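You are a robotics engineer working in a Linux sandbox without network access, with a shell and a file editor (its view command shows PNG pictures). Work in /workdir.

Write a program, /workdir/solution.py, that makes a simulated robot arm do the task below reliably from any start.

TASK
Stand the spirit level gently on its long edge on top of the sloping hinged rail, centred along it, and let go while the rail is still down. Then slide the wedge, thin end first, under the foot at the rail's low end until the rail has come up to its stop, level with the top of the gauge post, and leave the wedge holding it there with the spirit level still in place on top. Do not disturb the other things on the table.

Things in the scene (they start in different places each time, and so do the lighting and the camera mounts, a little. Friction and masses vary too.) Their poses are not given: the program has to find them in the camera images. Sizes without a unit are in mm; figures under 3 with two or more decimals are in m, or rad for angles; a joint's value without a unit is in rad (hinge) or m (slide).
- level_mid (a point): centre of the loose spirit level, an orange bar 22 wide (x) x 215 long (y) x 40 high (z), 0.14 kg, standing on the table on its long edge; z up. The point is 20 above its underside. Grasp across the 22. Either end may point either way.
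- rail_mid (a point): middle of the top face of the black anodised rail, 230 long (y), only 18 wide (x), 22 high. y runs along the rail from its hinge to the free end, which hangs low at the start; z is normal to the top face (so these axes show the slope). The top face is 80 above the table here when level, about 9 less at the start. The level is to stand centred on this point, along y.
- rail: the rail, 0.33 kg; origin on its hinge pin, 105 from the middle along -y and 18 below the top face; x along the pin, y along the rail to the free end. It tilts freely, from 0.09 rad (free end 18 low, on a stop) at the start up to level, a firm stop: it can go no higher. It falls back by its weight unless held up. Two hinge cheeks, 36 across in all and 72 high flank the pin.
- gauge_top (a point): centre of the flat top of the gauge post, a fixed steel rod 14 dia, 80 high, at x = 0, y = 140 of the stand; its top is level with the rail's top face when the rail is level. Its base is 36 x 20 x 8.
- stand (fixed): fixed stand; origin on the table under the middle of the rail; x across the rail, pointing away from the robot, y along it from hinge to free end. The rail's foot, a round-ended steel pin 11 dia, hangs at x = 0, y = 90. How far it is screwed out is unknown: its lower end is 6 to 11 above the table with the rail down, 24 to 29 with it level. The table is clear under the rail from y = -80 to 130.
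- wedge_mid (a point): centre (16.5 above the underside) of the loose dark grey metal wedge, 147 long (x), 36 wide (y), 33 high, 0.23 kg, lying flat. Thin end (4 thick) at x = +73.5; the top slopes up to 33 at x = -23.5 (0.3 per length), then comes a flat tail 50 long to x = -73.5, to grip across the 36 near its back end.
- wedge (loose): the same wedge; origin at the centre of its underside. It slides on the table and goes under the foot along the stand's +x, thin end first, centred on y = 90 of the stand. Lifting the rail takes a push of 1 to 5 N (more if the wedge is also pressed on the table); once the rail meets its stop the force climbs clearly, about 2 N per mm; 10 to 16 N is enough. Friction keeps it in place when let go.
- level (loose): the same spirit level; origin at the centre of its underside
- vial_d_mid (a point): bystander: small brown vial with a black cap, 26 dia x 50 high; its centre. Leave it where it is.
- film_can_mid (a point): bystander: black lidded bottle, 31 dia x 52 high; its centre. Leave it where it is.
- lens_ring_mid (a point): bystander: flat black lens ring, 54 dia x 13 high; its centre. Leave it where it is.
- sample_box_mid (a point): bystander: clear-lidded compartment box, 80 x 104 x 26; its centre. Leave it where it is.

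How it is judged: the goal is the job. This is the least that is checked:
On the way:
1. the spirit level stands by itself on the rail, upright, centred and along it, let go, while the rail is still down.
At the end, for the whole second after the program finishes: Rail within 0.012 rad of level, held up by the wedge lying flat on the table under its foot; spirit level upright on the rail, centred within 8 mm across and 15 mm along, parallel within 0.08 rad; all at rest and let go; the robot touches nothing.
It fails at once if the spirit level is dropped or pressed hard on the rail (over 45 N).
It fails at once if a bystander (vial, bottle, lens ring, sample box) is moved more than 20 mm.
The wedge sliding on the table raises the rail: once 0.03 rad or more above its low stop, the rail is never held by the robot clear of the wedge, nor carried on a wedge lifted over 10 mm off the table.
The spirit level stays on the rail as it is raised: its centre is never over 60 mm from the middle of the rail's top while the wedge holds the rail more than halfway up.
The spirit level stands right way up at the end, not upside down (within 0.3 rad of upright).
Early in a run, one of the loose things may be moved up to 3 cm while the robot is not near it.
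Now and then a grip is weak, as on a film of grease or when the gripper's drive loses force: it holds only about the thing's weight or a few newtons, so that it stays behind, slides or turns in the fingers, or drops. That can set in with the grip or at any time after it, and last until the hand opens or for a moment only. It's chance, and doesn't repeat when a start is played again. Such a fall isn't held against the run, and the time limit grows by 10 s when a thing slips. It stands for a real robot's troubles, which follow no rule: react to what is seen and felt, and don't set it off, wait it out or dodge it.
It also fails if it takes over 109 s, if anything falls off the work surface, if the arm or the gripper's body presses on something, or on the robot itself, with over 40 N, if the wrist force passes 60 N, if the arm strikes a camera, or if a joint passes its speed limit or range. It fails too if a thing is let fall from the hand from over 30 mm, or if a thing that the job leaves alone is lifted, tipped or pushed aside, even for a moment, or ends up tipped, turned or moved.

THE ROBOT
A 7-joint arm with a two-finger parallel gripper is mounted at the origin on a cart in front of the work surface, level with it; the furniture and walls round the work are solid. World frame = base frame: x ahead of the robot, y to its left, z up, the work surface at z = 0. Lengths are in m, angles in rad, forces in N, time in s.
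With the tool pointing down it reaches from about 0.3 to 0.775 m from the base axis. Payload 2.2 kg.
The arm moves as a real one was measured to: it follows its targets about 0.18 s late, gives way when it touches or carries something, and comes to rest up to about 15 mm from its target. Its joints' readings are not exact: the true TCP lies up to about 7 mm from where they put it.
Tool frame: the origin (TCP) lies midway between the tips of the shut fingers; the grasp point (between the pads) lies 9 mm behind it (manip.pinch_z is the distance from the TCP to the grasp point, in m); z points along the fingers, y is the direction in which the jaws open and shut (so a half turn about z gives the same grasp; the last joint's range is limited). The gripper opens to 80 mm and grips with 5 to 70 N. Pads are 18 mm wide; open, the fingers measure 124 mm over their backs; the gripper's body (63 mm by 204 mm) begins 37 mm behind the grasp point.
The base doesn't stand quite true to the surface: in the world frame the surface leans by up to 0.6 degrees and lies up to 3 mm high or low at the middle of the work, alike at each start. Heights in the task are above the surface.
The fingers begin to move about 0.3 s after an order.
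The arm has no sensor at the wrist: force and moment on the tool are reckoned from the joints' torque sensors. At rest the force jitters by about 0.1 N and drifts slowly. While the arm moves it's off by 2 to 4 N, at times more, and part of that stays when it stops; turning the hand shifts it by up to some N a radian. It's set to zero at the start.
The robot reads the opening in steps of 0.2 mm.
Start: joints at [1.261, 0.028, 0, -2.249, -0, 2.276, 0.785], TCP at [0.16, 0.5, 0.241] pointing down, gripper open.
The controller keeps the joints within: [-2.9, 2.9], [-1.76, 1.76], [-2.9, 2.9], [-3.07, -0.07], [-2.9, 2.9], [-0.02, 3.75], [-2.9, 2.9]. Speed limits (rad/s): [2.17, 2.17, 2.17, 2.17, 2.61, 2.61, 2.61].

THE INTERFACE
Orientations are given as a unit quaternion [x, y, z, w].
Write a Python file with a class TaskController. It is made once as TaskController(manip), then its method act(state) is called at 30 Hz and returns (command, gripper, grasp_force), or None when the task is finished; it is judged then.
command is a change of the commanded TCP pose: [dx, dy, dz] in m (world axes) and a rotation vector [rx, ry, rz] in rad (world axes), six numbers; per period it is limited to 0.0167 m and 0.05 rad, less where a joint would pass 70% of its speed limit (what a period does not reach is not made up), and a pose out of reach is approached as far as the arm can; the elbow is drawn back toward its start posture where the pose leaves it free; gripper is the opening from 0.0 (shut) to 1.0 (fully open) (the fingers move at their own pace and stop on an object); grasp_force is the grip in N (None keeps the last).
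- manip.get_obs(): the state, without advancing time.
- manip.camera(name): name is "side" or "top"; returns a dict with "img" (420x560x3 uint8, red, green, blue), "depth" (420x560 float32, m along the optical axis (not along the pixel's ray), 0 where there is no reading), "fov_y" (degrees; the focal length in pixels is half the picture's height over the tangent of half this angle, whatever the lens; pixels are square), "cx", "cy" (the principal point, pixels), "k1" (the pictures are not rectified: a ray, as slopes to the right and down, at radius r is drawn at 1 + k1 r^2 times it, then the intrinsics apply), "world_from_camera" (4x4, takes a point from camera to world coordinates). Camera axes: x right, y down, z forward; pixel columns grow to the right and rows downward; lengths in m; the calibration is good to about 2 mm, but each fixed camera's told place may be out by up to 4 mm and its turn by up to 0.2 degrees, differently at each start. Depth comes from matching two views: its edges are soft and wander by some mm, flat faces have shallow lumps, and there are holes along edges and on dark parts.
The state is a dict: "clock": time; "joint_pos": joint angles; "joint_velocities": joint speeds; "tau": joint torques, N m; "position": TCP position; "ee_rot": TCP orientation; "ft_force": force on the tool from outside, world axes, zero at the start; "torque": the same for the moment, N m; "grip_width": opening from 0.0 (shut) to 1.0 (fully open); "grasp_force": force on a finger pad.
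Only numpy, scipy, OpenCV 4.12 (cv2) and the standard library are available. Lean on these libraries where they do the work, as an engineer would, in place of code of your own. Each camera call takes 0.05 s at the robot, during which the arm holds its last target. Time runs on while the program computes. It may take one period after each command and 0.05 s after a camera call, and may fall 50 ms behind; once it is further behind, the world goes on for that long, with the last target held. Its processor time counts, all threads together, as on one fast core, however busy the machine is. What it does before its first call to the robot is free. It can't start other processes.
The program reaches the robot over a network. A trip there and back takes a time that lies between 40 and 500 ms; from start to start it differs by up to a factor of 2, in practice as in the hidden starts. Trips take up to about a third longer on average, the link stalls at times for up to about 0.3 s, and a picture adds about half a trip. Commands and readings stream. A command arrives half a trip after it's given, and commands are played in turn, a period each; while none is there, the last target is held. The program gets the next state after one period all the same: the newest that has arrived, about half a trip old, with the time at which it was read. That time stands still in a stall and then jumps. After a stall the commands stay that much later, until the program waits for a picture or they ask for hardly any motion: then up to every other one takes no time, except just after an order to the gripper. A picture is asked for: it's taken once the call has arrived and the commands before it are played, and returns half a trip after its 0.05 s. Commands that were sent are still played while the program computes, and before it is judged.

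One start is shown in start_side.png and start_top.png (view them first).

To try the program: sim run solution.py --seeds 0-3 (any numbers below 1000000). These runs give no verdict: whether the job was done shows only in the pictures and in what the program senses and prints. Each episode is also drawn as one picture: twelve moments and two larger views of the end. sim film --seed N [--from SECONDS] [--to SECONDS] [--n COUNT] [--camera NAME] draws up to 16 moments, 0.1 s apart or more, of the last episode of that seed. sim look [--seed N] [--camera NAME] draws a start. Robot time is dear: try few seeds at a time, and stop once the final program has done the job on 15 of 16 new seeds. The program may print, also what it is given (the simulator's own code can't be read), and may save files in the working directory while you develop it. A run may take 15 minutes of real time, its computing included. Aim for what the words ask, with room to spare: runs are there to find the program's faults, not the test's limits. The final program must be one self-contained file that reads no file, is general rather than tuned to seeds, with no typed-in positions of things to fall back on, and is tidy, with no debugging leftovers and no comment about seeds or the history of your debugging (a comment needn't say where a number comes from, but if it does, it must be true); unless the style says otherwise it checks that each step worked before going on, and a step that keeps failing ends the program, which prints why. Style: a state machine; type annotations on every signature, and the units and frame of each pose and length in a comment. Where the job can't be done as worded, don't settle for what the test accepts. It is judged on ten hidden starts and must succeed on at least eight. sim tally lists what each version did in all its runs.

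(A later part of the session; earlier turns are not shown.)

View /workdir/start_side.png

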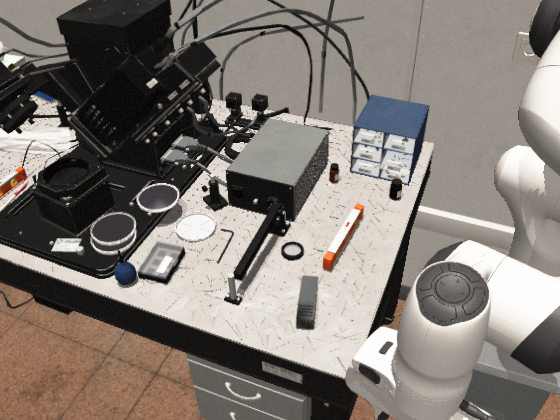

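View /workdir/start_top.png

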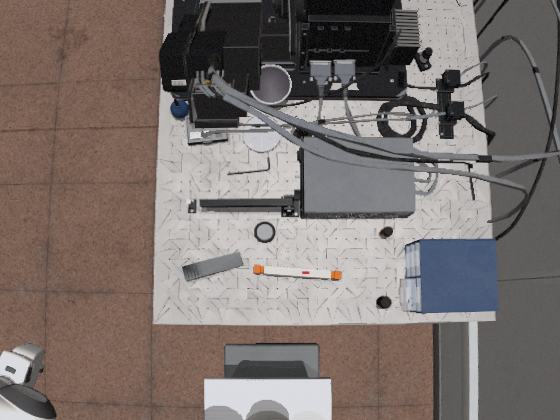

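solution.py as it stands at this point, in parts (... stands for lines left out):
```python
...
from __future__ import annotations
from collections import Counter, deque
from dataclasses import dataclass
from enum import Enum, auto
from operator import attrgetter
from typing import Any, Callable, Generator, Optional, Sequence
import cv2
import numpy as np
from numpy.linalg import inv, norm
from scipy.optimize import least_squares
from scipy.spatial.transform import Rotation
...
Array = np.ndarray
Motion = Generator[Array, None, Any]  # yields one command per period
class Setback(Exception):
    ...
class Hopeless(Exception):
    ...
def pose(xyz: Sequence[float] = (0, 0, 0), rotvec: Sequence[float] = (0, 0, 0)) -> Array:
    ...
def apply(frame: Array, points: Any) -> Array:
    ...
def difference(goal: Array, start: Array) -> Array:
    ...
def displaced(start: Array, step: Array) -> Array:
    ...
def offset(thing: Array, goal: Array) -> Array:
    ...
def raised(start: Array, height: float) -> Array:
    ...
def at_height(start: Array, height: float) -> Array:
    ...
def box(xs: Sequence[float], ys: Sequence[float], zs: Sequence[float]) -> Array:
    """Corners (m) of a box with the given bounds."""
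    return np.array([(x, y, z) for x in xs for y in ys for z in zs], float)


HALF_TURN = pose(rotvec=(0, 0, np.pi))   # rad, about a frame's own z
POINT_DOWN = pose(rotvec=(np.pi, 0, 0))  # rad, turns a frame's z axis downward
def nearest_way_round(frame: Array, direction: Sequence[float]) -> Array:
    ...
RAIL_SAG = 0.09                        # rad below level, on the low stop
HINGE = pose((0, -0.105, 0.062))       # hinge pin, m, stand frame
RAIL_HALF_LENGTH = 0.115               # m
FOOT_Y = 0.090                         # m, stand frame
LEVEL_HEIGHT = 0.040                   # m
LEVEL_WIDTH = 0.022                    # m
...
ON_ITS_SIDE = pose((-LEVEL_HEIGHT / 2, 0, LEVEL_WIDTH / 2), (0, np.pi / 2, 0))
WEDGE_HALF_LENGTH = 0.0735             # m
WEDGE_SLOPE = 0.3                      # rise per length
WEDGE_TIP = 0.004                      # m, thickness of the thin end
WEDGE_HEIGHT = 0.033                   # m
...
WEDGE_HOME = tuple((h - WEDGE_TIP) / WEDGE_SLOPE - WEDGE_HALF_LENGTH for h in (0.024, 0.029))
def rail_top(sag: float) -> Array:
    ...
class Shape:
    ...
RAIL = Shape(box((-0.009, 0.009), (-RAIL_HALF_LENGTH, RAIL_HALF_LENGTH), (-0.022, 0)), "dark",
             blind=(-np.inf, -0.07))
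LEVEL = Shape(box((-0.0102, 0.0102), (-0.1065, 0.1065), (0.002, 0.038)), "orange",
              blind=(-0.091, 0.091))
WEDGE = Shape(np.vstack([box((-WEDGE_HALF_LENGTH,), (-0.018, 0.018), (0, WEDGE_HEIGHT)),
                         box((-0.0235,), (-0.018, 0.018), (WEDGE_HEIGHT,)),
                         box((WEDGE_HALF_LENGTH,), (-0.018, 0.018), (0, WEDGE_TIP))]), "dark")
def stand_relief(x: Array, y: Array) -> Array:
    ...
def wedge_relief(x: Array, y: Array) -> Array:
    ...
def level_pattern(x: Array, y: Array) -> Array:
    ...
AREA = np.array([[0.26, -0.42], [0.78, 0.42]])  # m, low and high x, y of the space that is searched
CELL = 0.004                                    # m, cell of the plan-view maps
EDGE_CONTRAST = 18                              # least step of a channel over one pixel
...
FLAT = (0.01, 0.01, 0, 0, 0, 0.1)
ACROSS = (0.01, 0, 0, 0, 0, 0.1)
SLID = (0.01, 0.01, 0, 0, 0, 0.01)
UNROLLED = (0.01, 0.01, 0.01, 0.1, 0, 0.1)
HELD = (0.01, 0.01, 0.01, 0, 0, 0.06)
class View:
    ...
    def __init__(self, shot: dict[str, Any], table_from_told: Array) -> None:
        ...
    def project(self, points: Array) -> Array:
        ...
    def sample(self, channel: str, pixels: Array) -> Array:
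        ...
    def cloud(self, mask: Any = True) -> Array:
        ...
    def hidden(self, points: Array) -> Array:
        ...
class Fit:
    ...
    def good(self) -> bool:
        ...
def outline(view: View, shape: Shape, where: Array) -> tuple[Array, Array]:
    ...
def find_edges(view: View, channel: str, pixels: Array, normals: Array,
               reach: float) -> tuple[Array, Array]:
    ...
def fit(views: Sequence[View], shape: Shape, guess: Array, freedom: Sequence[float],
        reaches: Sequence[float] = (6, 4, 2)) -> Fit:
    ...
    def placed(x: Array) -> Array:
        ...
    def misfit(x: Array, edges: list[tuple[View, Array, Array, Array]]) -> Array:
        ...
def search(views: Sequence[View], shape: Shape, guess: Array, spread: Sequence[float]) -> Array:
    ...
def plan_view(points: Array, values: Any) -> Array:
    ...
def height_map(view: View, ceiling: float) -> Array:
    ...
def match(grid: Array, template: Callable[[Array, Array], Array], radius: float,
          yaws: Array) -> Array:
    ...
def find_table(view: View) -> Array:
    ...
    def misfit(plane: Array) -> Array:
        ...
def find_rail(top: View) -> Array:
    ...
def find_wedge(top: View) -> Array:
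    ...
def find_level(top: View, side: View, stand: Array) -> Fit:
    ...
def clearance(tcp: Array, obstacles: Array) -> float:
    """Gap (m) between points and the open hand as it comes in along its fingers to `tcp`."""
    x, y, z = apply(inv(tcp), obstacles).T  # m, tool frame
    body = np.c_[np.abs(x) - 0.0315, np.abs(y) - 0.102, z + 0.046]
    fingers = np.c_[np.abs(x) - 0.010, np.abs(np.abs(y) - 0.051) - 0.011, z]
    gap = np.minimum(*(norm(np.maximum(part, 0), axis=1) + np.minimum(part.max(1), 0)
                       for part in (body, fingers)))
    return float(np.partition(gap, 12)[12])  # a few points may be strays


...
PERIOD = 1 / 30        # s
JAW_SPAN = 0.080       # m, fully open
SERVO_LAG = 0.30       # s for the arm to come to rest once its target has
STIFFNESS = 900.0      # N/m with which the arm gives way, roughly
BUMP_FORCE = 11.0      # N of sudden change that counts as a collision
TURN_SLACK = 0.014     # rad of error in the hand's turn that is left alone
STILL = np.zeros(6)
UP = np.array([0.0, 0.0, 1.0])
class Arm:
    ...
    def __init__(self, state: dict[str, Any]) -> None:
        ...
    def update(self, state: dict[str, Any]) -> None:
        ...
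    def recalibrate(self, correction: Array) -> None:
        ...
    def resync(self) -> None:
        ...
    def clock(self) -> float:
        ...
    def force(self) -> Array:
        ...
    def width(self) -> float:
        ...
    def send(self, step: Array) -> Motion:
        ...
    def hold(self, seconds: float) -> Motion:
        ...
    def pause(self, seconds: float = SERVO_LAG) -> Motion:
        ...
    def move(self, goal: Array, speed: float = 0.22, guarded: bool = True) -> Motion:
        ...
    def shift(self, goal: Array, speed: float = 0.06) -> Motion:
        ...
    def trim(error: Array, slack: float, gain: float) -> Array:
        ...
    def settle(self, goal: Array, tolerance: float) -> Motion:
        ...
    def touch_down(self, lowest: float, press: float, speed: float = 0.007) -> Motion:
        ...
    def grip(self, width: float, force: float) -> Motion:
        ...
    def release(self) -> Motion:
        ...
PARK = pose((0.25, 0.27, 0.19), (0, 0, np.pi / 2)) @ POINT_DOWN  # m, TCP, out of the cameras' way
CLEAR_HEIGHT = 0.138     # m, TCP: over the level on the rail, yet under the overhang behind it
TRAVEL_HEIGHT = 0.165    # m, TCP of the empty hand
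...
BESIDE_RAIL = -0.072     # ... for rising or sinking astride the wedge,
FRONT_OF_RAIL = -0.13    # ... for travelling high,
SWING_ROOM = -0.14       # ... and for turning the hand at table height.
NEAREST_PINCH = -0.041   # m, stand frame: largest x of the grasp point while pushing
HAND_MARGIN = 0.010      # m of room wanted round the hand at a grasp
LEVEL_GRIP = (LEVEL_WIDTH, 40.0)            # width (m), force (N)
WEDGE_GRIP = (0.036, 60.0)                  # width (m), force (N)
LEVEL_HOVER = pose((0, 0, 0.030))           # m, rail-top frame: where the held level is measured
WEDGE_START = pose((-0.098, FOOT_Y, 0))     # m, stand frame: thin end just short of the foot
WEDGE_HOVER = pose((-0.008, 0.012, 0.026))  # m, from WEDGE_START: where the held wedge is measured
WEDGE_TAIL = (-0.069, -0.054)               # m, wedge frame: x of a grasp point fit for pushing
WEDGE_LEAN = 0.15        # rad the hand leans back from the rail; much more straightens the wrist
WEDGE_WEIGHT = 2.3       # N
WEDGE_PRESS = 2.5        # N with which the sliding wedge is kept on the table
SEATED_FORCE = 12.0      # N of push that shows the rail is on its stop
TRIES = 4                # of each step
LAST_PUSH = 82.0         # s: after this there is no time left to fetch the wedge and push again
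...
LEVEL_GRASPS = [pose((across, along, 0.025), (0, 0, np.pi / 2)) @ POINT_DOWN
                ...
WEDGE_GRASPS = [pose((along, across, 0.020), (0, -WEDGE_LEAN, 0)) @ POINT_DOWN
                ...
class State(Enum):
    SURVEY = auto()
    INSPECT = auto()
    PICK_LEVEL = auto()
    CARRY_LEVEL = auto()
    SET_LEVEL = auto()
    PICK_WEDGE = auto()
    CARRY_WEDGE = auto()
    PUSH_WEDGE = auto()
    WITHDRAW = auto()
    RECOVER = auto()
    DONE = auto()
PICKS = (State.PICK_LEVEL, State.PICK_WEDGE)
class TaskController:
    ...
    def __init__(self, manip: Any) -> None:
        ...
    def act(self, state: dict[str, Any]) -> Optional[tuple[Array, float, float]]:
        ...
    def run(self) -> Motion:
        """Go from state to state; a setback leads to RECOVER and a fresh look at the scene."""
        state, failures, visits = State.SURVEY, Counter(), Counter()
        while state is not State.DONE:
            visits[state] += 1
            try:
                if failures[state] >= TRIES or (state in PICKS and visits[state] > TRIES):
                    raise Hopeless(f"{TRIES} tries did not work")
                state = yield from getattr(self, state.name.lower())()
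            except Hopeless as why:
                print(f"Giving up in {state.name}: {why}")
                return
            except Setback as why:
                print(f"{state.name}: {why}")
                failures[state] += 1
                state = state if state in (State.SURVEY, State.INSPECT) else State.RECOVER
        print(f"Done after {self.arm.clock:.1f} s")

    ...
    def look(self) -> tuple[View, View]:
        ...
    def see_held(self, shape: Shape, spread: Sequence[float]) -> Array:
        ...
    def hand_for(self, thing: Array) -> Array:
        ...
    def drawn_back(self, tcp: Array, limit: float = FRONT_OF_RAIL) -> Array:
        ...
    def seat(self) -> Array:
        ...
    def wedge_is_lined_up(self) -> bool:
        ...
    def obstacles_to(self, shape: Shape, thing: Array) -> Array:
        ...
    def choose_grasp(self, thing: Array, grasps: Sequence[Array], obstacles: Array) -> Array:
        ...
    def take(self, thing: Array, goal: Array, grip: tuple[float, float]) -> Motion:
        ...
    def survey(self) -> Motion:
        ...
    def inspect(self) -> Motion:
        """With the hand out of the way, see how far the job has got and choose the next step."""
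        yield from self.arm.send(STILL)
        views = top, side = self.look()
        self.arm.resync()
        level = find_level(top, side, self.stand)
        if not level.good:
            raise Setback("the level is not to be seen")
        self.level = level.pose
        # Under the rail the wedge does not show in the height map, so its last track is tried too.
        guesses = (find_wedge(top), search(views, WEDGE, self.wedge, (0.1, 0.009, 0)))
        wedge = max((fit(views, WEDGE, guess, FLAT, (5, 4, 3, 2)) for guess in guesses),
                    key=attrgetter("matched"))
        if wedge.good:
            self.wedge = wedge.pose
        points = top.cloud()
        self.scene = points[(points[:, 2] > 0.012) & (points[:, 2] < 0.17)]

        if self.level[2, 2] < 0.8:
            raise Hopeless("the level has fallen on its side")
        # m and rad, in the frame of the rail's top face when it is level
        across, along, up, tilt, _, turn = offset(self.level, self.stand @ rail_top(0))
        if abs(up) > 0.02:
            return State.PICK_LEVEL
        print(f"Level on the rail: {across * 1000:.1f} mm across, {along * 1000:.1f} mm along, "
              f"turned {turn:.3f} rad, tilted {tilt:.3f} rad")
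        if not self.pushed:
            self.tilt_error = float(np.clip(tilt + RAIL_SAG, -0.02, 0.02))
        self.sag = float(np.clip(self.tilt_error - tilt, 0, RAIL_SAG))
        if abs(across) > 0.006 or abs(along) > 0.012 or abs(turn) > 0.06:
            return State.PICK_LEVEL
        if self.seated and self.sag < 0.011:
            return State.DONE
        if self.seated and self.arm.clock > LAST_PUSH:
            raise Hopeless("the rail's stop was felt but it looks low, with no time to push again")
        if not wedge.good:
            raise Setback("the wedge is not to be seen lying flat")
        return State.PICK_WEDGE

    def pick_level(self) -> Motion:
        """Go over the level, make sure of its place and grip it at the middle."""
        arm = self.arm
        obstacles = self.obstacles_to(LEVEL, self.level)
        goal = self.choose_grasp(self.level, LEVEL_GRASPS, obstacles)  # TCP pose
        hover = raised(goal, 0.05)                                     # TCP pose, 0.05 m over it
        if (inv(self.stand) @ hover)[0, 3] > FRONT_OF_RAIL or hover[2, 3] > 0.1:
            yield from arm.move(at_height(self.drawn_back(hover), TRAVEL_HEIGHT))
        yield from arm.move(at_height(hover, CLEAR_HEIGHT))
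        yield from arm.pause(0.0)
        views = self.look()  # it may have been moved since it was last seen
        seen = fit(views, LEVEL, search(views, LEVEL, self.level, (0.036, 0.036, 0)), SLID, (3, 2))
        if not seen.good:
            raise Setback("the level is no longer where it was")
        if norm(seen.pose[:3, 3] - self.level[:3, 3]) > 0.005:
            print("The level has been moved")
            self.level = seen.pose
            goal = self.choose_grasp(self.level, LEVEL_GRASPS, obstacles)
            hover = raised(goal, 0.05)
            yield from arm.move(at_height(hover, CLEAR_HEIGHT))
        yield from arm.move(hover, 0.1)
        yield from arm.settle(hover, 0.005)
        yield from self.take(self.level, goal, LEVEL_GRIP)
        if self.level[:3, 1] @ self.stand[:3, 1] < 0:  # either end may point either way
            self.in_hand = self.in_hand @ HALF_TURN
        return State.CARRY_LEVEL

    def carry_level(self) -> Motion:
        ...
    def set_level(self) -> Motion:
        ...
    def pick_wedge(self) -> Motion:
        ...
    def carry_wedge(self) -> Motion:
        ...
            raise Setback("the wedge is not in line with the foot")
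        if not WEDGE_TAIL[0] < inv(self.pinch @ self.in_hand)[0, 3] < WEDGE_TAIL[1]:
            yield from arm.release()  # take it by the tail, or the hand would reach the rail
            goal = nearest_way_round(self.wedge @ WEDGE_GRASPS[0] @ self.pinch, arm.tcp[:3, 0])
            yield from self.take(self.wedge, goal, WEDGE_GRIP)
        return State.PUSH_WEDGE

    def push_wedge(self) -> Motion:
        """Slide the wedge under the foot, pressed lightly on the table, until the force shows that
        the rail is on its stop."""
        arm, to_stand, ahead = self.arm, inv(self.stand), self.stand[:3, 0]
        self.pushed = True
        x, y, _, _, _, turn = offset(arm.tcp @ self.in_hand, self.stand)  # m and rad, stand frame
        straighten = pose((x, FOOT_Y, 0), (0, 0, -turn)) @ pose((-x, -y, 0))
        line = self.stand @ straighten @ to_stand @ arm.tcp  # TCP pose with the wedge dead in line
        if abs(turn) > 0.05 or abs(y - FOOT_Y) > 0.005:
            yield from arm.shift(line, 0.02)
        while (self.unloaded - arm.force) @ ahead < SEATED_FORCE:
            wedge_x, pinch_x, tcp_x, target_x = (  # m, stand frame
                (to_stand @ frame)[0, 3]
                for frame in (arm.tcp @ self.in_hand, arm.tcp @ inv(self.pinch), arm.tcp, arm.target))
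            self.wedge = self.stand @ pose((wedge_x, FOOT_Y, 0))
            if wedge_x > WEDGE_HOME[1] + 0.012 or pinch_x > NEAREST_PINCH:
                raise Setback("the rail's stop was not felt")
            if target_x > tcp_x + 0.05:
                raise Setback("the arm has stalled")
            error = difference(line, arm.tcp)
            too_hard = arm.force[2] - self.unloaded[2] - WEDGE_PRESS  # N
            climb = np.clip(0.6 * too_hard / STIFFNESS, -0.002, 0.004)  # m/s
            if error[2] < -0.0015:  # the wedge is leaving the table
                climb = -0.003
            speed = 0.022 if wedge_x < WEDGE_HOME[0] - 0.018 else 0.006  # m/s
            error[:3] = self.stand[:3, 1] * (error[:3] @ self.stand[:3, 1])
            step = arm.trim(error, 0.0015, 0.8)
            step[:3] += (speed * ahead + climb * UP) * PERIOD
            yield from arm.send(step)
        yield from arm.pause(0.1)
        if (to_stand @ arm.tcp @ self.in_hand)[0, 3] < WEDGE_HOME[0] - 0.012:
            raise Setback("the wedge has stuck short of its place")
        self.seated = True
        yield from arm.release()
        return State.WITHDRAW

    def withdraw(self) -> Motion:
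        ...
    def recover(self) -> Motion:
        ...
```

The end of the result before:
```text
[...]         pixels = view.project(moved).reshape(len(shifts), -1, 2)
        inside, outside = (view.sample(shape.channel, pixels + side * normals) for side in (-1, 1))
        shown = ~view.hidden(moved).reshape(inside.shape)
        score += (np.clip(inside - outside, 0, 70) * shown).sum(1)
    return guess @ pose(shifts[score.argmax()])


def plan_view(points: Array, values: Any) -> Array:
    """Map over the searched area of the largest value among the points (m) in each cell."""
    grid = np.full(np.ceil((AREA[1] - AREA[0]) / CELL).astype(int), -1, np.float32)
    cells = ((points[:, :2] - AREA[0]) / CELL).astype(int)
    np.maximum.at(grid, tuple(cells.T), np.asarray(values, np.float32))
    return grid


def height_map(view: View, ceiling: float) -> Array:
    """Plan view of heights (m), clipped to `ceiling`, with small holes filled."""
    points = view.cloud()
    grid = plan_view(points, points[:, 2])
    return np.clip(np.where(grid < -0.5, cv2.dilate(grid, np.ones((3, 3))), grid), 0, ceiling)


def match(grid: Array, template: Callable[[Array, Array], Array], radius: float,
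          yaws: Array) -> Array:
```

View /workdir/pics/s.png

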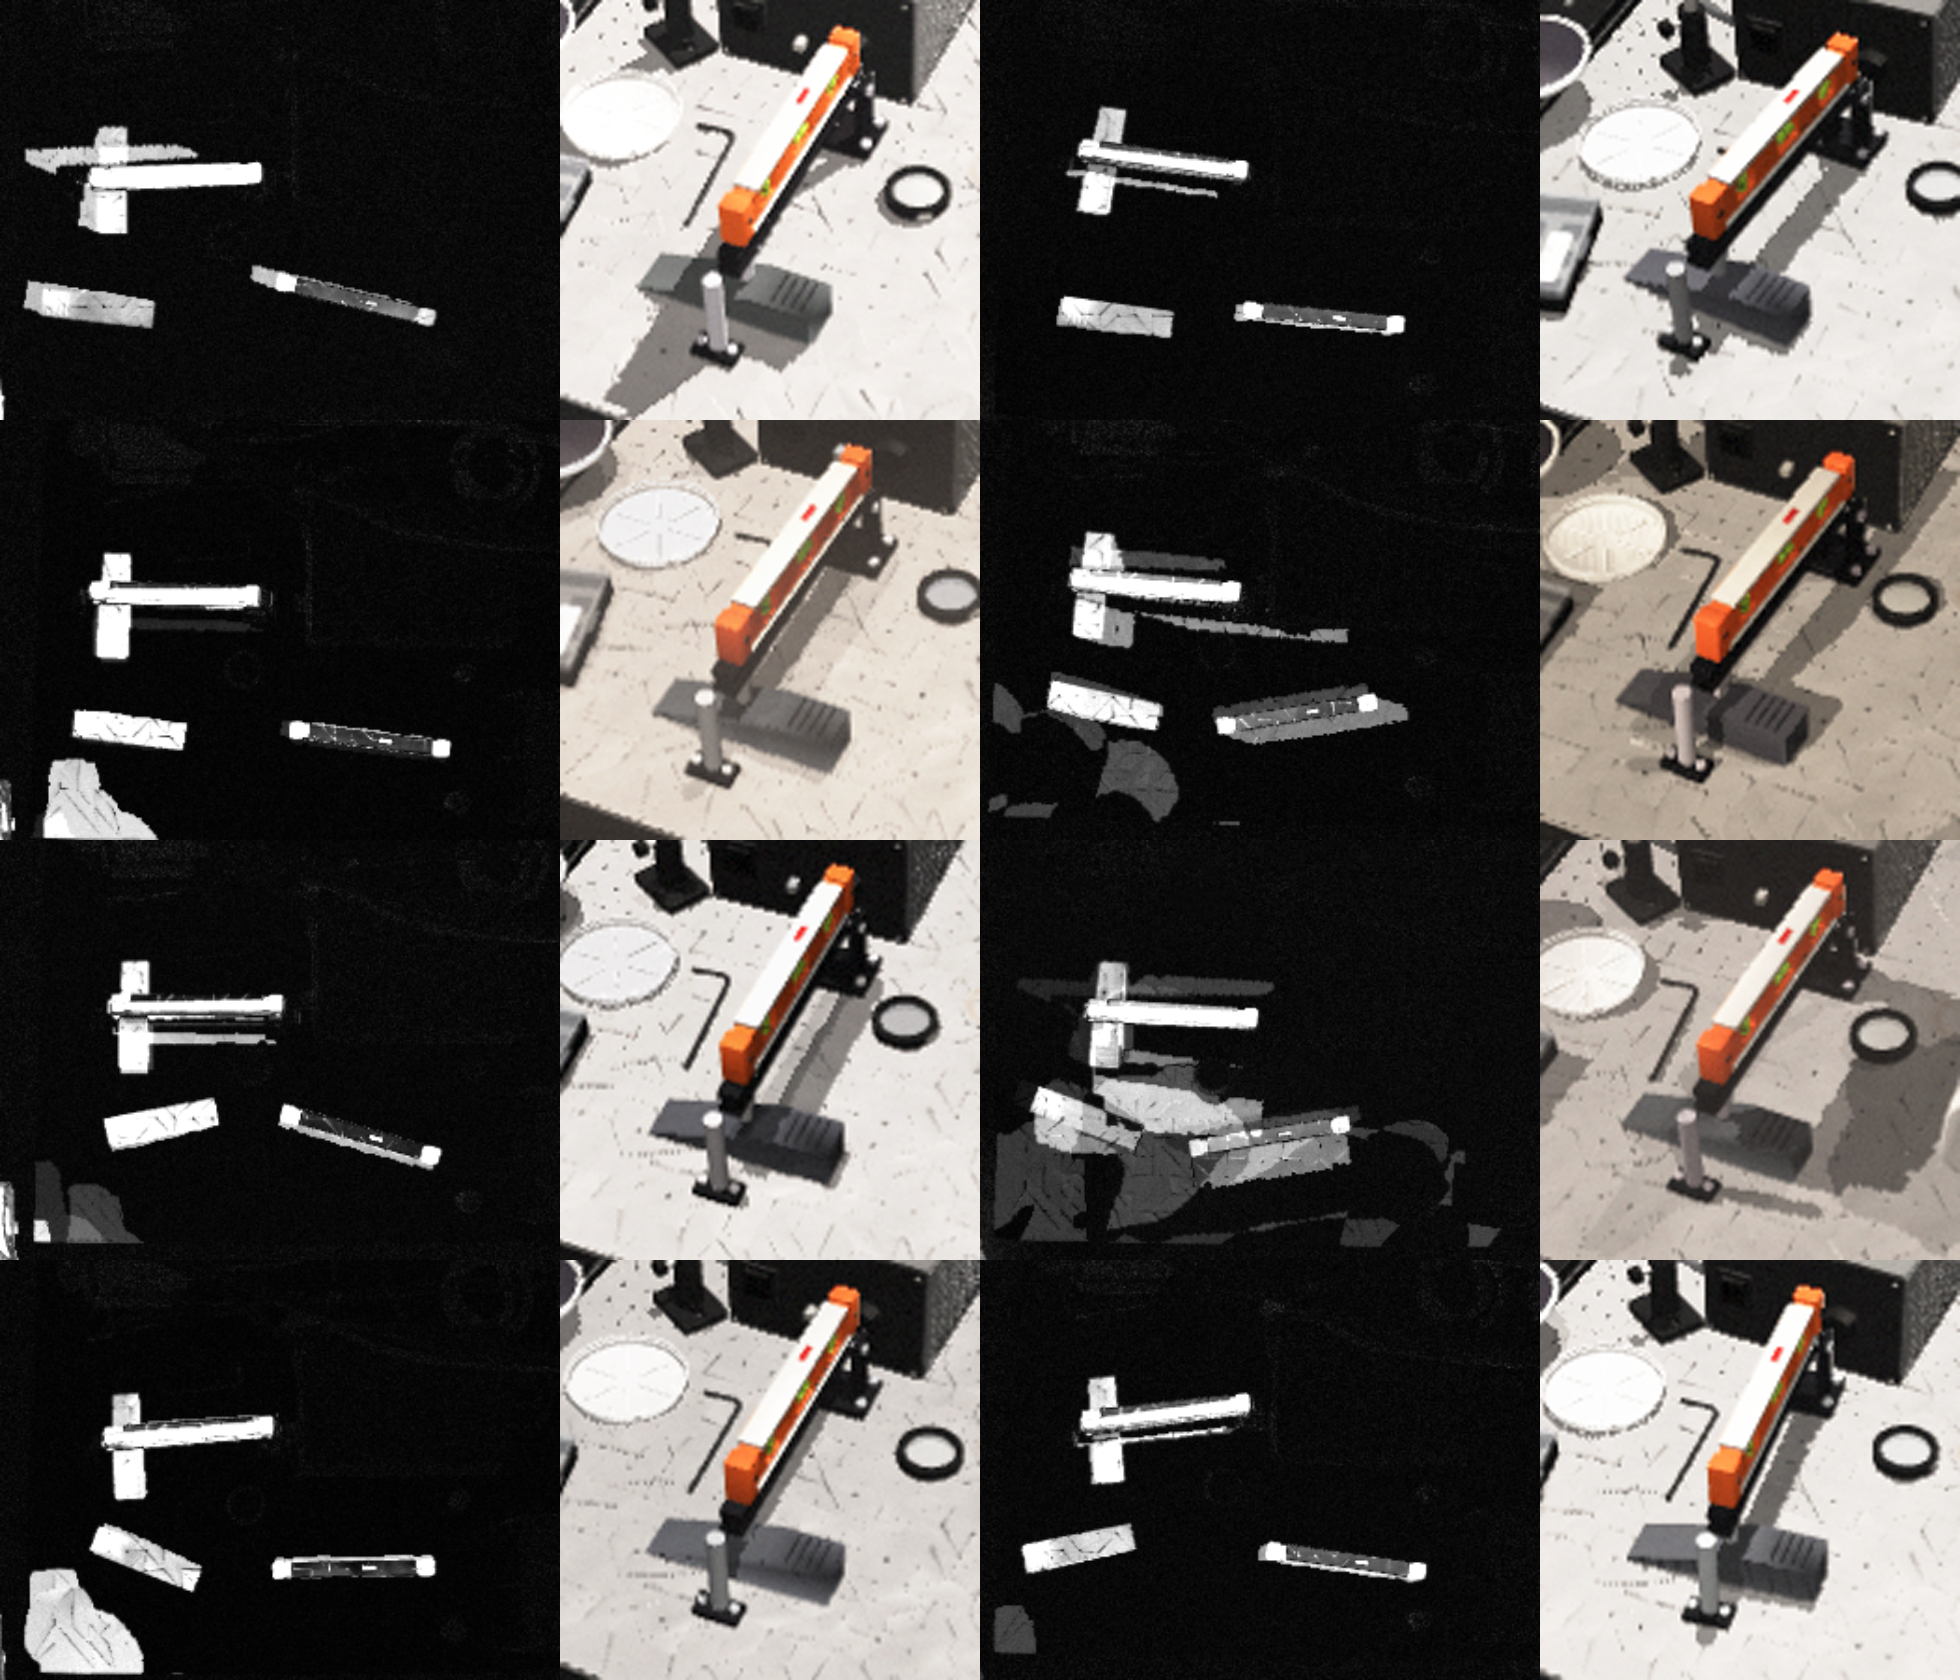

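```bash
cd /workdir; python3 - <<'E'
exec(open('/workdir/dev/ed.py').read())
rep("    return float(np.partition(gap, 12)[12])  # a few points may be strays","    return float(np.partition(gap, 12)[12]) if len(gap) > 12 else np.inf  # a few may be strays")
rep('"""Corners (m) of a box with the given bounds."""','"""Every combination of the given coordinates (m): a box\'s corners, a grid or a line."""')
save()
E
cat > dev/inj_e.py <<'E'

_B2=TaskController
_KIND={}
class TaskController(_B2):
    def kind(s): return _KIND['k']
    def act(s,st):
        r=super().act(st)
        if r is None or _KIND['k']!='push': return r
        t0=[t for t,n in _LOG['ev'] if n=='push_wedge']
        if t0 and st['clock']>t0[0]+3 and not getattr(s,'over',0):
            if r[1]>0.9: s.over=1
            else: return r[0],0.0375/0.08,r[2]
        return r
    def see_held(s,shape,sp):
        if _KIND['k']=='back' and not hasattr(s,'once'):
            s.once=1; raise Setback('injected')
        return super().see_held(shape,sp)
    def seat(s):
        n=len([1 for t,n in _LOG['ev'] if n=='pick_level'])
        return super().seat()@pose((0,-0.014 if _KIND['k']=='repick' and n==1 else 0,0))
    def take(s,thing,goal,grip):
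        if _KIND['k']=='slid' and grip is LEVEL_GRIP: goal,thing=raised(goal,.011),raised(thing,.011)
        yield from super().take(thing,goal,grip)
E
i=30; for k in push back repick slid; do python3 dev/mk.py dev/inj_e.py; echo "_KIND['k']='$k'" >> dev/run.py; cp dev/run.py dev/run_$k.py; echo == $k; sim run dev/run_$k.py --seeds $i | grep -vE "^ *$|printed|drawn"; i=$((i+1)); done
```

```text
== push
seed 30: ran (90.08 s, 2.52 s of it while the program computed)
  peaks (forces smoothed over 0.04 s; joint_speed as a share of its limit): {'wrist_N': 13.89, 'joint_speed': 0.54}
    [0.0 survey] [2.2 inspect] [3.7 pick_level] grasp [ 0.   0.  16.2] room 24 [11.7 carry_level] [16.7 set_level] 
       seen 17.7 [ -8.9  -1.8  28.4  -3.6 -10.8 -31.7] inhand chg [-4.8 -1.  -0.4 -0.  -0.  -9.4] pinch [ 4.8 -1.3 27.4] (61, 68)
       seen 23.4 [ 0.2 -0.8  0.6 -7.1  6.8  1.6] inhand chg [ 0.1 -0.  -0.4  0.  -0.  -3.4] pinch [ 4.7 -1.3 27.8] (63, 69)
    [24.9 withdraw] [27.9 inspect] Level on the rail: 0.2 mm across, 0.4 mm along, turned 0.004 rad, tilted -0.100 rad
    [29.4 pick_wedge] grasp [-57.7  -0.   11.3] room 54 [34.9 carry_wedge] 
       seen 39.6 [ -5.7  10.3  19.1 -10.9   9.   -1.7] inhand chg [-0.9 -2.4 -1.4  0.  -0.  15.9] pinch [-56.4   3.3  24.1] (131, 178)
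       seen 46.2 [-0.  -0.5  0.6 16.2 -8.8  4. ] inhand chg [-0.  -0.3  1.3  0.   0.   5.6] pinch [-56.4   3.9  22.8] (116, 178)
    [46.2 push_wedge] PUSH_WEDGE: the rail's stop was not felt
    [55.6 recover] [57.3 withdraw] [61.9 inspect] Level on the rail: 0.0 mm across, 0.3 mm along, turned 0.004 rad, tilted -0.083 rad
    [63.5 pick_wedge] grasp [-57.7   0.   11.3] room 64 [72.4 push_wedge] [82.6 withdraw] [87.0 inspect] Level on the rail: 0.1 mm across, -0.9 mm along, turned 0.005 rad, tilted -0.008 rad
    Done after 88.1 s
    LOG /workdir/data/run_407878367.pkl trip 0.30 w [ 4.7 -0.3 -2.4] wedge [ 8.5 87.7 -0.   0.  -0.   5.9]
1 run
== back
seed 31: ran (93.37 s, 2.59 s of it while the program computed)
  peaks (forces smoothed over 0.04 s; joint_speed as a share of its limit): {'wrist_N': 14.77, 'joint_speed': 0.58}
    [0.0 survey] [2.3 inspect] [3.8 pick_level] grasp [ 0.  -0.  16.2] room 26 [11.8 carry_level] [15.8 set_level] SET_LEVEL: injected
    [15.8 recover] [26.2 withdraw] [29.7 inspect] [31.2 pick_level] grasp [ 0.  -0.  16.2] room 33 [38.8 carry_level] [42.9 set_level] 
       seen 43.9 [ -9.6   2.2  30.1  -9.4 -10.5 -23.9] inhand chg [-5.3  3.1  1.7  0.   0.  -3.6] pinch [ 5.3 -2.6 25.6] (59, 66)
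       seen 49.2 [-1.8 -0.7  1.8 -5.3 13.8  0.2] inhand chg [ 0.1 -0.1 -0.4 -0.  -0.  -0.8] pinch [ 5.2 -2.6 26.1] (59, 61)
    [50.7 withdraw] [53.9 inspect] Level on the rail: -1.1 mm across, 0.3 mm along, turned 0.003 rad, tilted -0.096 rad
    [55.6 pick_wedge] grasp [-57.7   0.   11.3] room 65 [61.1 carry_wedge] 
       seen 65.9 [ -2.7  10.4  19.2  -7.4  11.9 -12.5] inhand chg [ 1.9 -1.9 -2.  -0.   0.   4.9] pinch [-59.2   2.2  25.1] (114, 174)
       seen 72.7 [ -1.6  -0.5  -0.9  13.4 -12.1   1.3] inhand chg [-0.8 -0.2  0.9 -0.   0.   2.2] pinch [-58.3   2.6  24.2] (166, 171)
    [72.7 push_wedge] [85.9 withdraw] [90.3 inspect] Level on the rail: -1.1 mm across, -1.2 mm along, turned 0.003 rad, tilted -0.007 rad
    Done after 91.4 s
    LOG /workdir/data/run_486812888.pkl trip 0.29 w [ 5.2 -0.  -2.7] wedge [ 9.8 91.7  0.  -0.   0.  -5.7]
1 run
== repick
seed 32: ran (92.82 s, 3.19 s of it while the program computed)
  peaks (forces smoothed over 0.04 s; joint_speed as a share of its limit): {'wrist_N': 13.61, 'joint_speed': 0.54}
    [0.0 survey] [2.1 inspect] [3.4 pick_level] grasp [ 0.  -0.  16.2] room 31 [11.0 carry_level] [15.4 set_level] 
       seen 16.2 [ -8.6  -1.2  30.4  -0.2  -9.9 -30.9] inhand chg [-4.4 -1.3  1.2 -0.   0.  -6.5] pinch [ 4.4 -1.3 26. ] (67, 69)
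       seen 21.1 [ -1.1  -1.5   2.9 -11.3   7.9   3.9] inhand chg [-0.5  0.3  1.2  0.   0.  -3.8] pinch [ 4.9 -1.5 24.8] (56, 63)
    [22.5 withdraw] [25.4 inspect] Level on the rail: -0.9 mm across, -13.8 mm along, turned 0.009 rad, tilted -0.090 rad
    [26.6 pick_level] grasp [ 0.   0.  16.2] room 50 [34.2 carry_level] [35.5 set_level] 
       seen 36.2 [ 2.7 -0.8 30.   3.3 -8.2  8.9] inhand chg [-0.  -0.3 -0.7 -0.  -0.  -2.3] pinch [ 0.  -0.3 26.4] (59, 63)
       seen 41.6 [-0.2  1.2 -0.1  1.3  3.5 -0.7] inhand chg [ 0.6 -0.5 -0.8  0.  -0.   1.8] pinch [-0.6  0.1 27.2] (60, 62)
    [43.0 withdraw] [45.8 inspect] Level on the rail: -0.1 mm across, 2.2 mm along, turned -0.001 rad, tilted -0.098 rad
    [47.1 pick_wedge] grasp [-57.7   0.   11.3] room 27 [52.3 carry_wedge] CARRY_WEDGE: it slipped out of the fingers
    [53.3 recover] [55.3 withdraw] [57.7 inspect] Level on the rail: -0.1 mm across, 2.2 mm along, turned -0.001 rad, tilted -0.098 rad
    [59.0 pick_wedge] grasp [-57.7   0.   11.3] room 24 [65.1 carry_wedge] 
       seen 69.6 [  1.7  13.6  19.1 -10.1   9.  -45.8] inhand chg [  6.1   1.   -2.1  -0.    0.  -28.4] pinch [-64.   -2.8  25. ] (173, 187)
       seen 76.1 [-1.1 -0.3 -0.5 16.  -7.3 -8.7] inhand chg [-0.4 -0.3  0.7 -0.   0.  -7.1] pinch [-63.6  -3.   24.3] (180, 180)
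    [76.1 push_wedge] [86.0 withdraw] [90.1 inspect] Level on the rail: 0.1 mm across, 0.8 mm along, turned 0.001 rad, tilted -0.002 rad
    Done after 90.9 s
    LOG /workdir/data/run_587320329.pkl trip 0.20 w [ 4.3 -0.2 -1.3] wedge [-5.3 90.9 -0.  -0.   0.   2.6]
1 run
== slid
seed 33: ran (60.18 s, 2.17 s of it while the program computed)
  peaks (forces smoothed over 0.04 s; joint_speed as a share of its limit): {'wrist_N': 12.02, 'joint_speed': 0.55}
    [0.0 survey] [2.0 inspect] [3.2 pick_level] grasp [ 0.  -0.  16.2] room 7 [10.6 carry_level] [15.4 set_level] 
       seen 16.1 [-11.   12.4  30.3  -3.3  -9.2 -37.5] inhand chg [ -6.9  12.9   2.3  -0.    0.  -14.7] pinch [  7.1 -15.1  24.1] (68, 72)
       seen 21.5 [ -1.8  -0.8   1.8 -10.   10.7   1.1] inhand chg [-0.4  0.5  0.4 -0.   0.  -3.5] pinch [  7.6 -15.6  23.7] (65, 69)
    [22.8 withdraw] [25.8 inspect] Level on the rail: -1.2 mm across, 0.9 mm along, turned 0.009 rad, tilted -0.082 rad
    [26.9 pick_wedge] grasp [-57.7   0.   11.3] room 34 [31.9 carry_wedge] 
       seen 36.0 [ -2.7  11.7  21.2  -9.7   7.6 -33. ] inhand chg [  1.5  -1.1  -0.5  -0.    0.  -15.4] pinch [-59.8   0.2  24. ] (134, 187)
       seen 42.4 [-0.1 -0.5  1.4 16.2 -8.7 12.9] inhand chg [-0.5 -0.7  1.1 -0.   0.  14.7] pinch [-59.3   1.8  23. ] (149, 181)
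    [42.4 push_wedge] [53.4 withdraw] [57.6 inspect] Level on the rail: -1.2 mm across, -0.4 mm along, turned 0.005 rad, tilted 0.005 rad
    Done after 58.3 s
    LOG /workdir/data/run_653039314.pkl trip 0.17 w [ 7.3 -0.4 -1. ] wedge [ 4.9 91.8  0.  -0.   0.   7. ]
1 run
```

```bash
cd /workdir; python3 dev/lg.py 653039314 "sheet(L,[4,6,8,10],75,3);curves(L,3,24)
for f in L['fits']:
    if f[1]=='L': print(f[0],difference(f[2],np.eye(4))*1000,difference(f[3],np.eye(4))*1000,f[4:])
for s in L['st']:
    if abs(s[0]['clock']-10.5)<.02 or abs(s[0]['clock']-21.6)<.04: print(s[1][:3,3]*1000)"; sim film --seed 33 --from 4 --to 13 --n 12 --camera side
```

View /workdir/pics/s.png

View /workdir/pics/c.png

```text
4 [ 418.  -190.     0.     0.     0.  -100.8] [ 418.4 -191.5    0.     0.     0.   -94.8] (44, 91)
4 [ 418.1 -189.2   -3.6   19.7   -1.  -100.8] [ 428.8 -193.7  -12.1   -9.9    0.4  -92.9] (61, 87)
6 [ 428.8 -193.7  -12.1   -9.9    0.4  -92.9] [ 428.8 -193.4  -12.1   -9.9    0.4  -92.4] (50, 63)
8 [585.7  88.9 100.8 -93.7  -8.9 -95.6] [ 584.9   89.7  100.1  -93.6   -9.6 -110.3] (68, 72)
10 [593.4  72.8  72.5 -99.6  12.5 -69.2] [593.   73.4  72.9 -99.7  12.3 -72.7] (65, 69)
12 [594.9  73.9  71.  -90.    1.2 -73.2] [593.6  73.7  71.6 -81.8   1.3 -64.4] (89, 100)
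12 [592.1  76.6  75.7 -45.   -0.4 -73.2] [593.6  73.7  71.6 -81.5   1.1 -64.4] (89, 100)
12 [592.   75.9  80.5  -0.1  -2.1 -73.2] [593.9  77.3  87.4  91.1  -5.4 -57. ] (58, 97)
18 [594.7  70.9  71.3 -90.    1.2 -73.2] [593.5  72.4  81.3   5.1  -2.1 -68.2] (86, 101)
18 [594.6  70.4  75.9 -45.   -0.4 -73.2] [593.5  72.4  81.3   5.   -2.2 -68.2] (87, 101)
18 [594.5  69.7  80.6  -0.1  -2.1 -73.2] [593.5  72.4  81.3   5.2  -2.3 -68.2] (86, 101)
[ 430.5 -195.9   16.5]
[592.4  59.2  89.3]
[592.4  59.2  89.3]
picture: /workdir/pics/part_1_33.png
```

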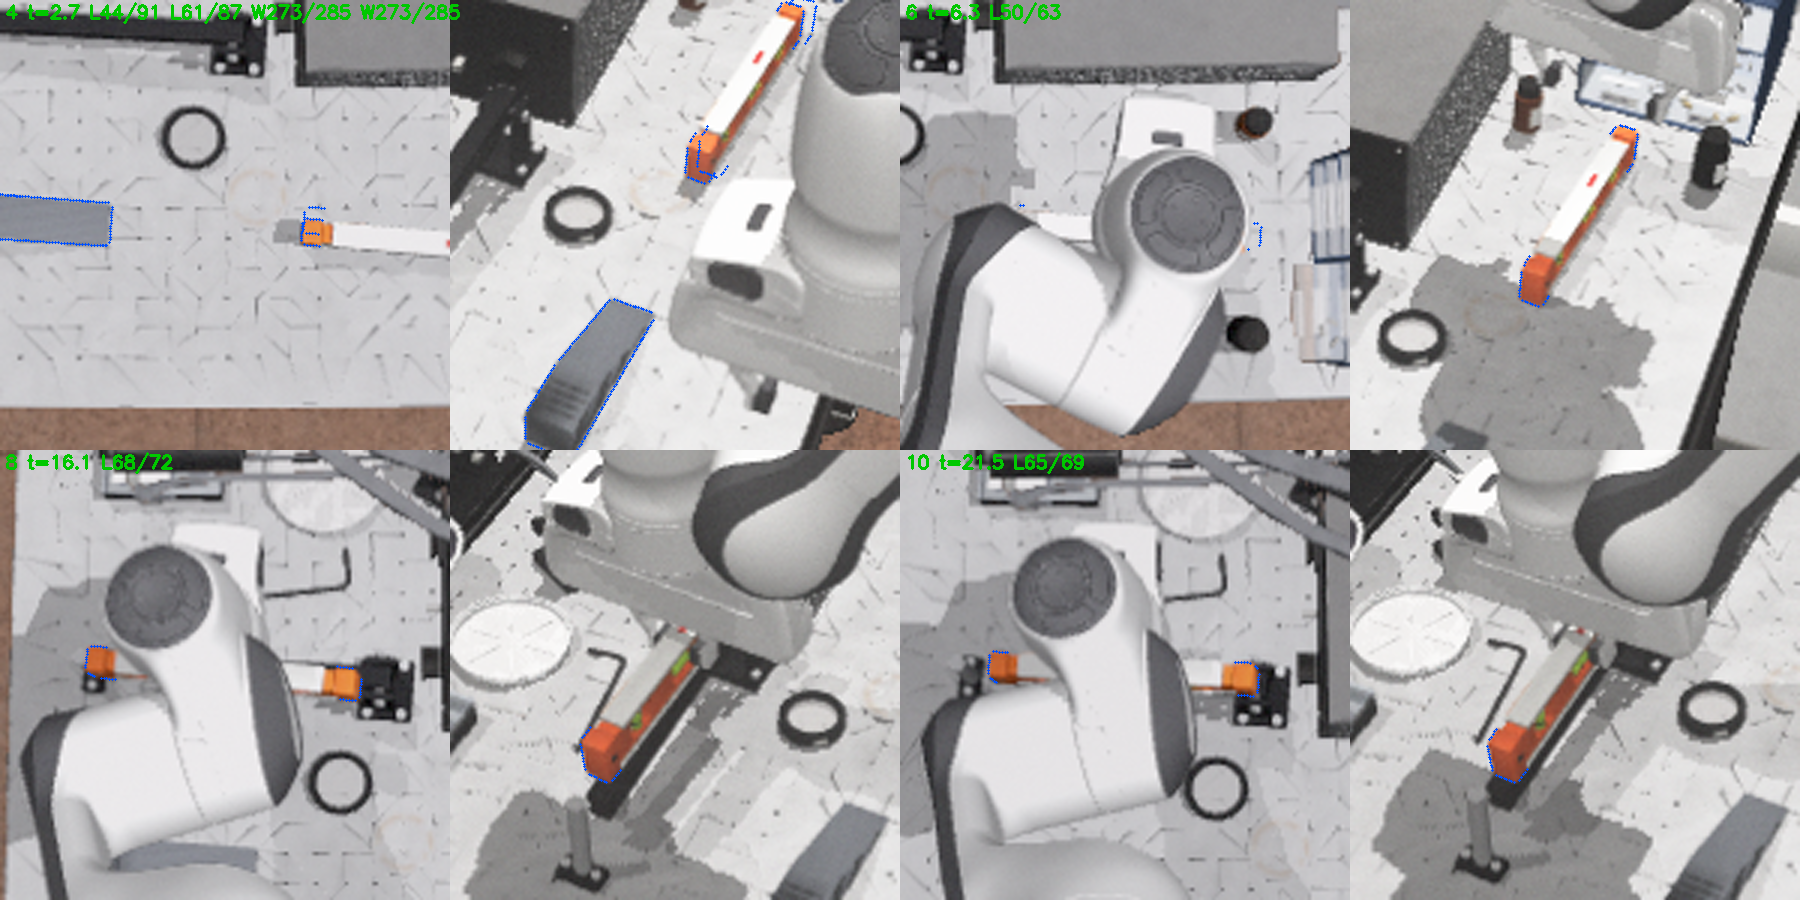

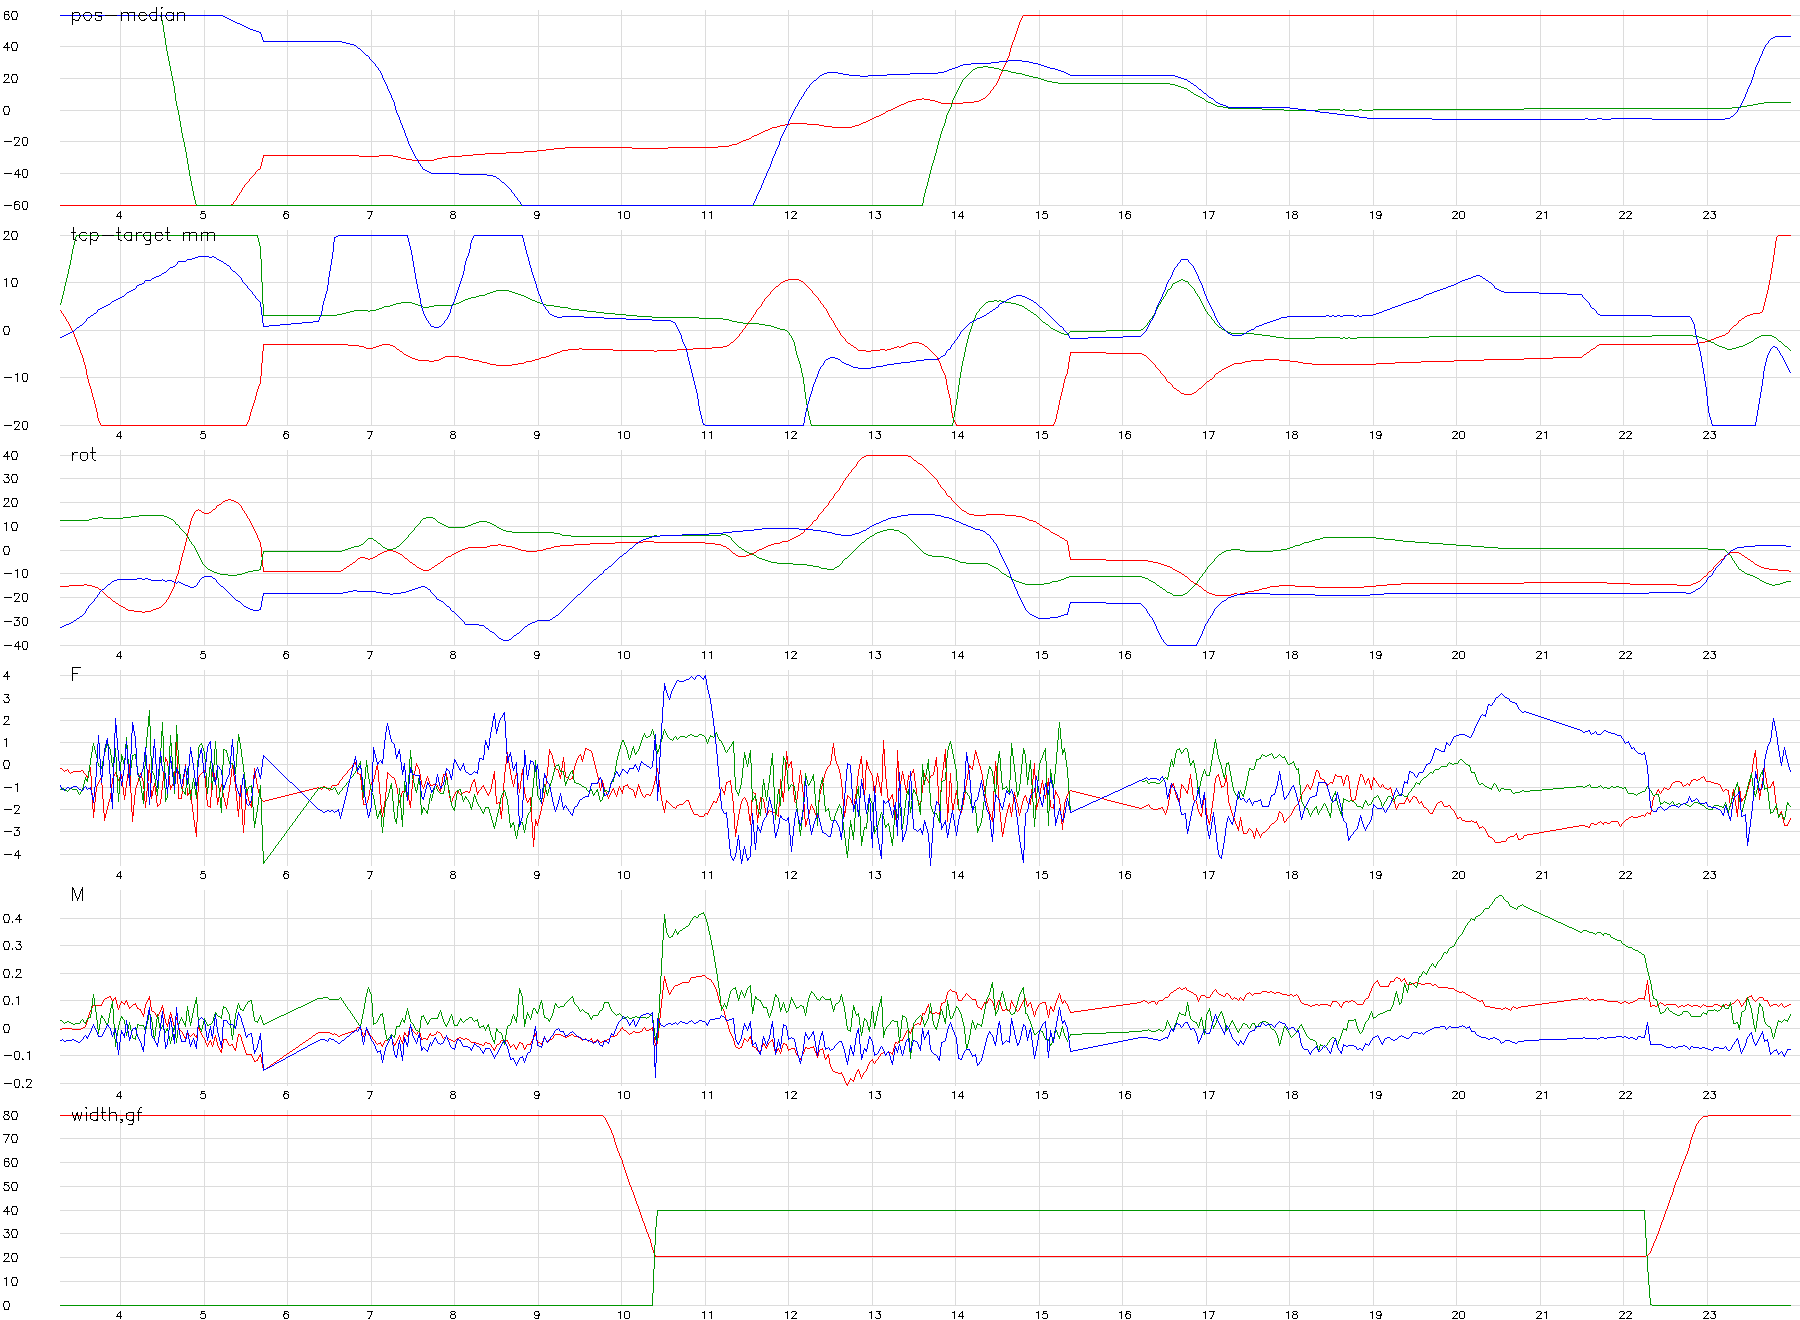

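```bash
cd /workdir; python3 - <<'E'
exec(open('/workdir/dev/ed.py').read())
rep('''        self.level = level.pose
''','''        last_seen, self.level = self.level, level.pose
        leaning = 0.003 < abs(self.level[2, 3]) < 0.05
        if leaning and norm(self.level[:3, 3] - last_seen[:3, 3]) > 0.005:
            raise Setback("the level leans, or moved between the two pictures; looking again")
''')
rep('''                state = yield from getattr(self, state.name.lower())()
''','''                following = yield from getattr(self, state.name.lower())()
                failures[state], state = 0, following
''')
save()
E
python3 dev/mk.py dev/inj_e.py; echo "_KIND['k']='slid'" >> dev/run.py; cp dev/run.py dev/run_slid.py; sim run dev/run_slid.py --seeds 33,34 | grep -vE "^ *$|printed|drawn"
```

```text
seed 33: ran (61.85 s, 2.26 s of it while the program computed)
  peaks (forces smoothed over 0.04 s; joint_speed as a share of its limit): {'wrist_N': 12.87, 'joint_speed': 0.55}
    [0.0 survey] [1.9 inspect] INSPECT: the level leans, or moved between the two pictures; looking again
    [2.9 inspect] [4.0 pick_level] grasp [ 0.   0.  16.2] room 20 [11.0 carry_level] [15.6 set_level] 
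       seen 16.2 [-12.   -2.   18.4  -2.6  -9.1 -32.2] inhand chg [-7.6 -1.6 -9.6  0.  -0.  -9.1] pinch [ 7.6  0.2 36.4] (60, 65)
       seen 23.1 [-1.  -1.6  2.  -9.7  7.4  0.8] inhand chg [-0.2  0.1  0.3 -0.  -0.  -3.5] pinch [ 7.8  0.1 36.1] (58, 61)
    [24.4 withdraw] [27.2 inspect] Level on the rail: -0.3 mm across, -0.1 mm along, turned 0.008 rad, tilted -0.083 rad
    [28.4 pick_wedge] grasp [-57.7   0.   11.3] room 46 [33.3 carry_wedge] 
       seen 37.5 [ -2.3  11.5  21.2  -9.7   7.6 -34.6] inhand chg [  1.9  -1.4  -0.4   0.   -0.  -17. ] pinch [-60.3   0.4  24. ] (139, 186)
       seen 43.1 [-0.8 -0.9  1.4 13.4 -5.7  8.8] inhand chg [-0.4 -0.6  1.1 -0.  -0.  10.1] pinch [-59.9   1.6  22.9] (152, 185)
    [43.1 push_wedge] [55.0 withdraw] [59.2 inspect] Level on the rail: -0.4 mm across, -1.2 mm along, turned 0.005 rad, tilted 0.003 rad
    Done after 59.9 s
    LOG /workdir/data/run_754851761.pkl trip 0.17 w [ 7.8 -0.5 -1. ] wedge [ 5.  92.1 -0.  -0.   0.  10.8]
seed 34: ran (63.62 s, 2.13 s of it while the program computed)
  peaks (forces smoothed over 0.04 s; joint_speed as a share of its limit): {'wrist_N': 13.33, 'joint_speed': 0.57}
    [0.0 survey] [2.0 inspect] [3.2 pick_level] grasp [ 0.   0.  16.2] room 26 The level has been moved
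    grasp [ 0.   0.  16.2] room 38 [11.1 carry_level] [15.1 set_level] 
       seen 16.1 [-12.3   0.5  18.3  -5.9 -10.2 -17.6] inhand chg [ -8.2   0.7 -10.9   0.   -0.    2.3] pinch [ 8.2 -2.  37.6] (57, 63)
       seen 23.2 [-2.   0.1  2.1 -7.2  9.2 -3.7] inhand chg [-0.9  0.9  1.2  0.  -0.  -4.4] pinch [ 9.1 -2.8 36.5] (57, 62)
    [24.6 withdraw] [27.6 inspect] Level on the rail: -1.4 mm across, 1.0 mm along, turned -0.003 rad, tilted -0.091 rad
    [28.9 pick_wedge] grasp [-57.7   0.   11.3] room 56 [34.1 carry_wedge] 
       seen 38.8 [ -4.6   8.   17.8  -6.9  13.6 -30.3] inhand chg [  0.3  -4.4  -2.4   0.    0.  -13.2] pinch [-58.5   3.7  24.6] (140, 183)
       seen 45.4 [ -0.5   0.7  -0.6  13.7 -13.3  -2. ] inhand chg [-0.6  0.7  1.  -0.   0.  -0.7] pinch [-57.9   2.9  23.6] (174, 174)
    [45.4 push_wedge] [56.3 withdraw] [60.8 inspect] Level on the rail: -1.6 mm across, -0.2 mm along, turned -0.005 rad, tilted 0.000 rad
    Done after 61.7 s
    LOG /workdir/data/run_749819791.pkl trip 0.19 w [ 9.1  0.2 -0.6] wedge [-0.1 90.1 -0.   0.   0.   5. ]
2 run
```

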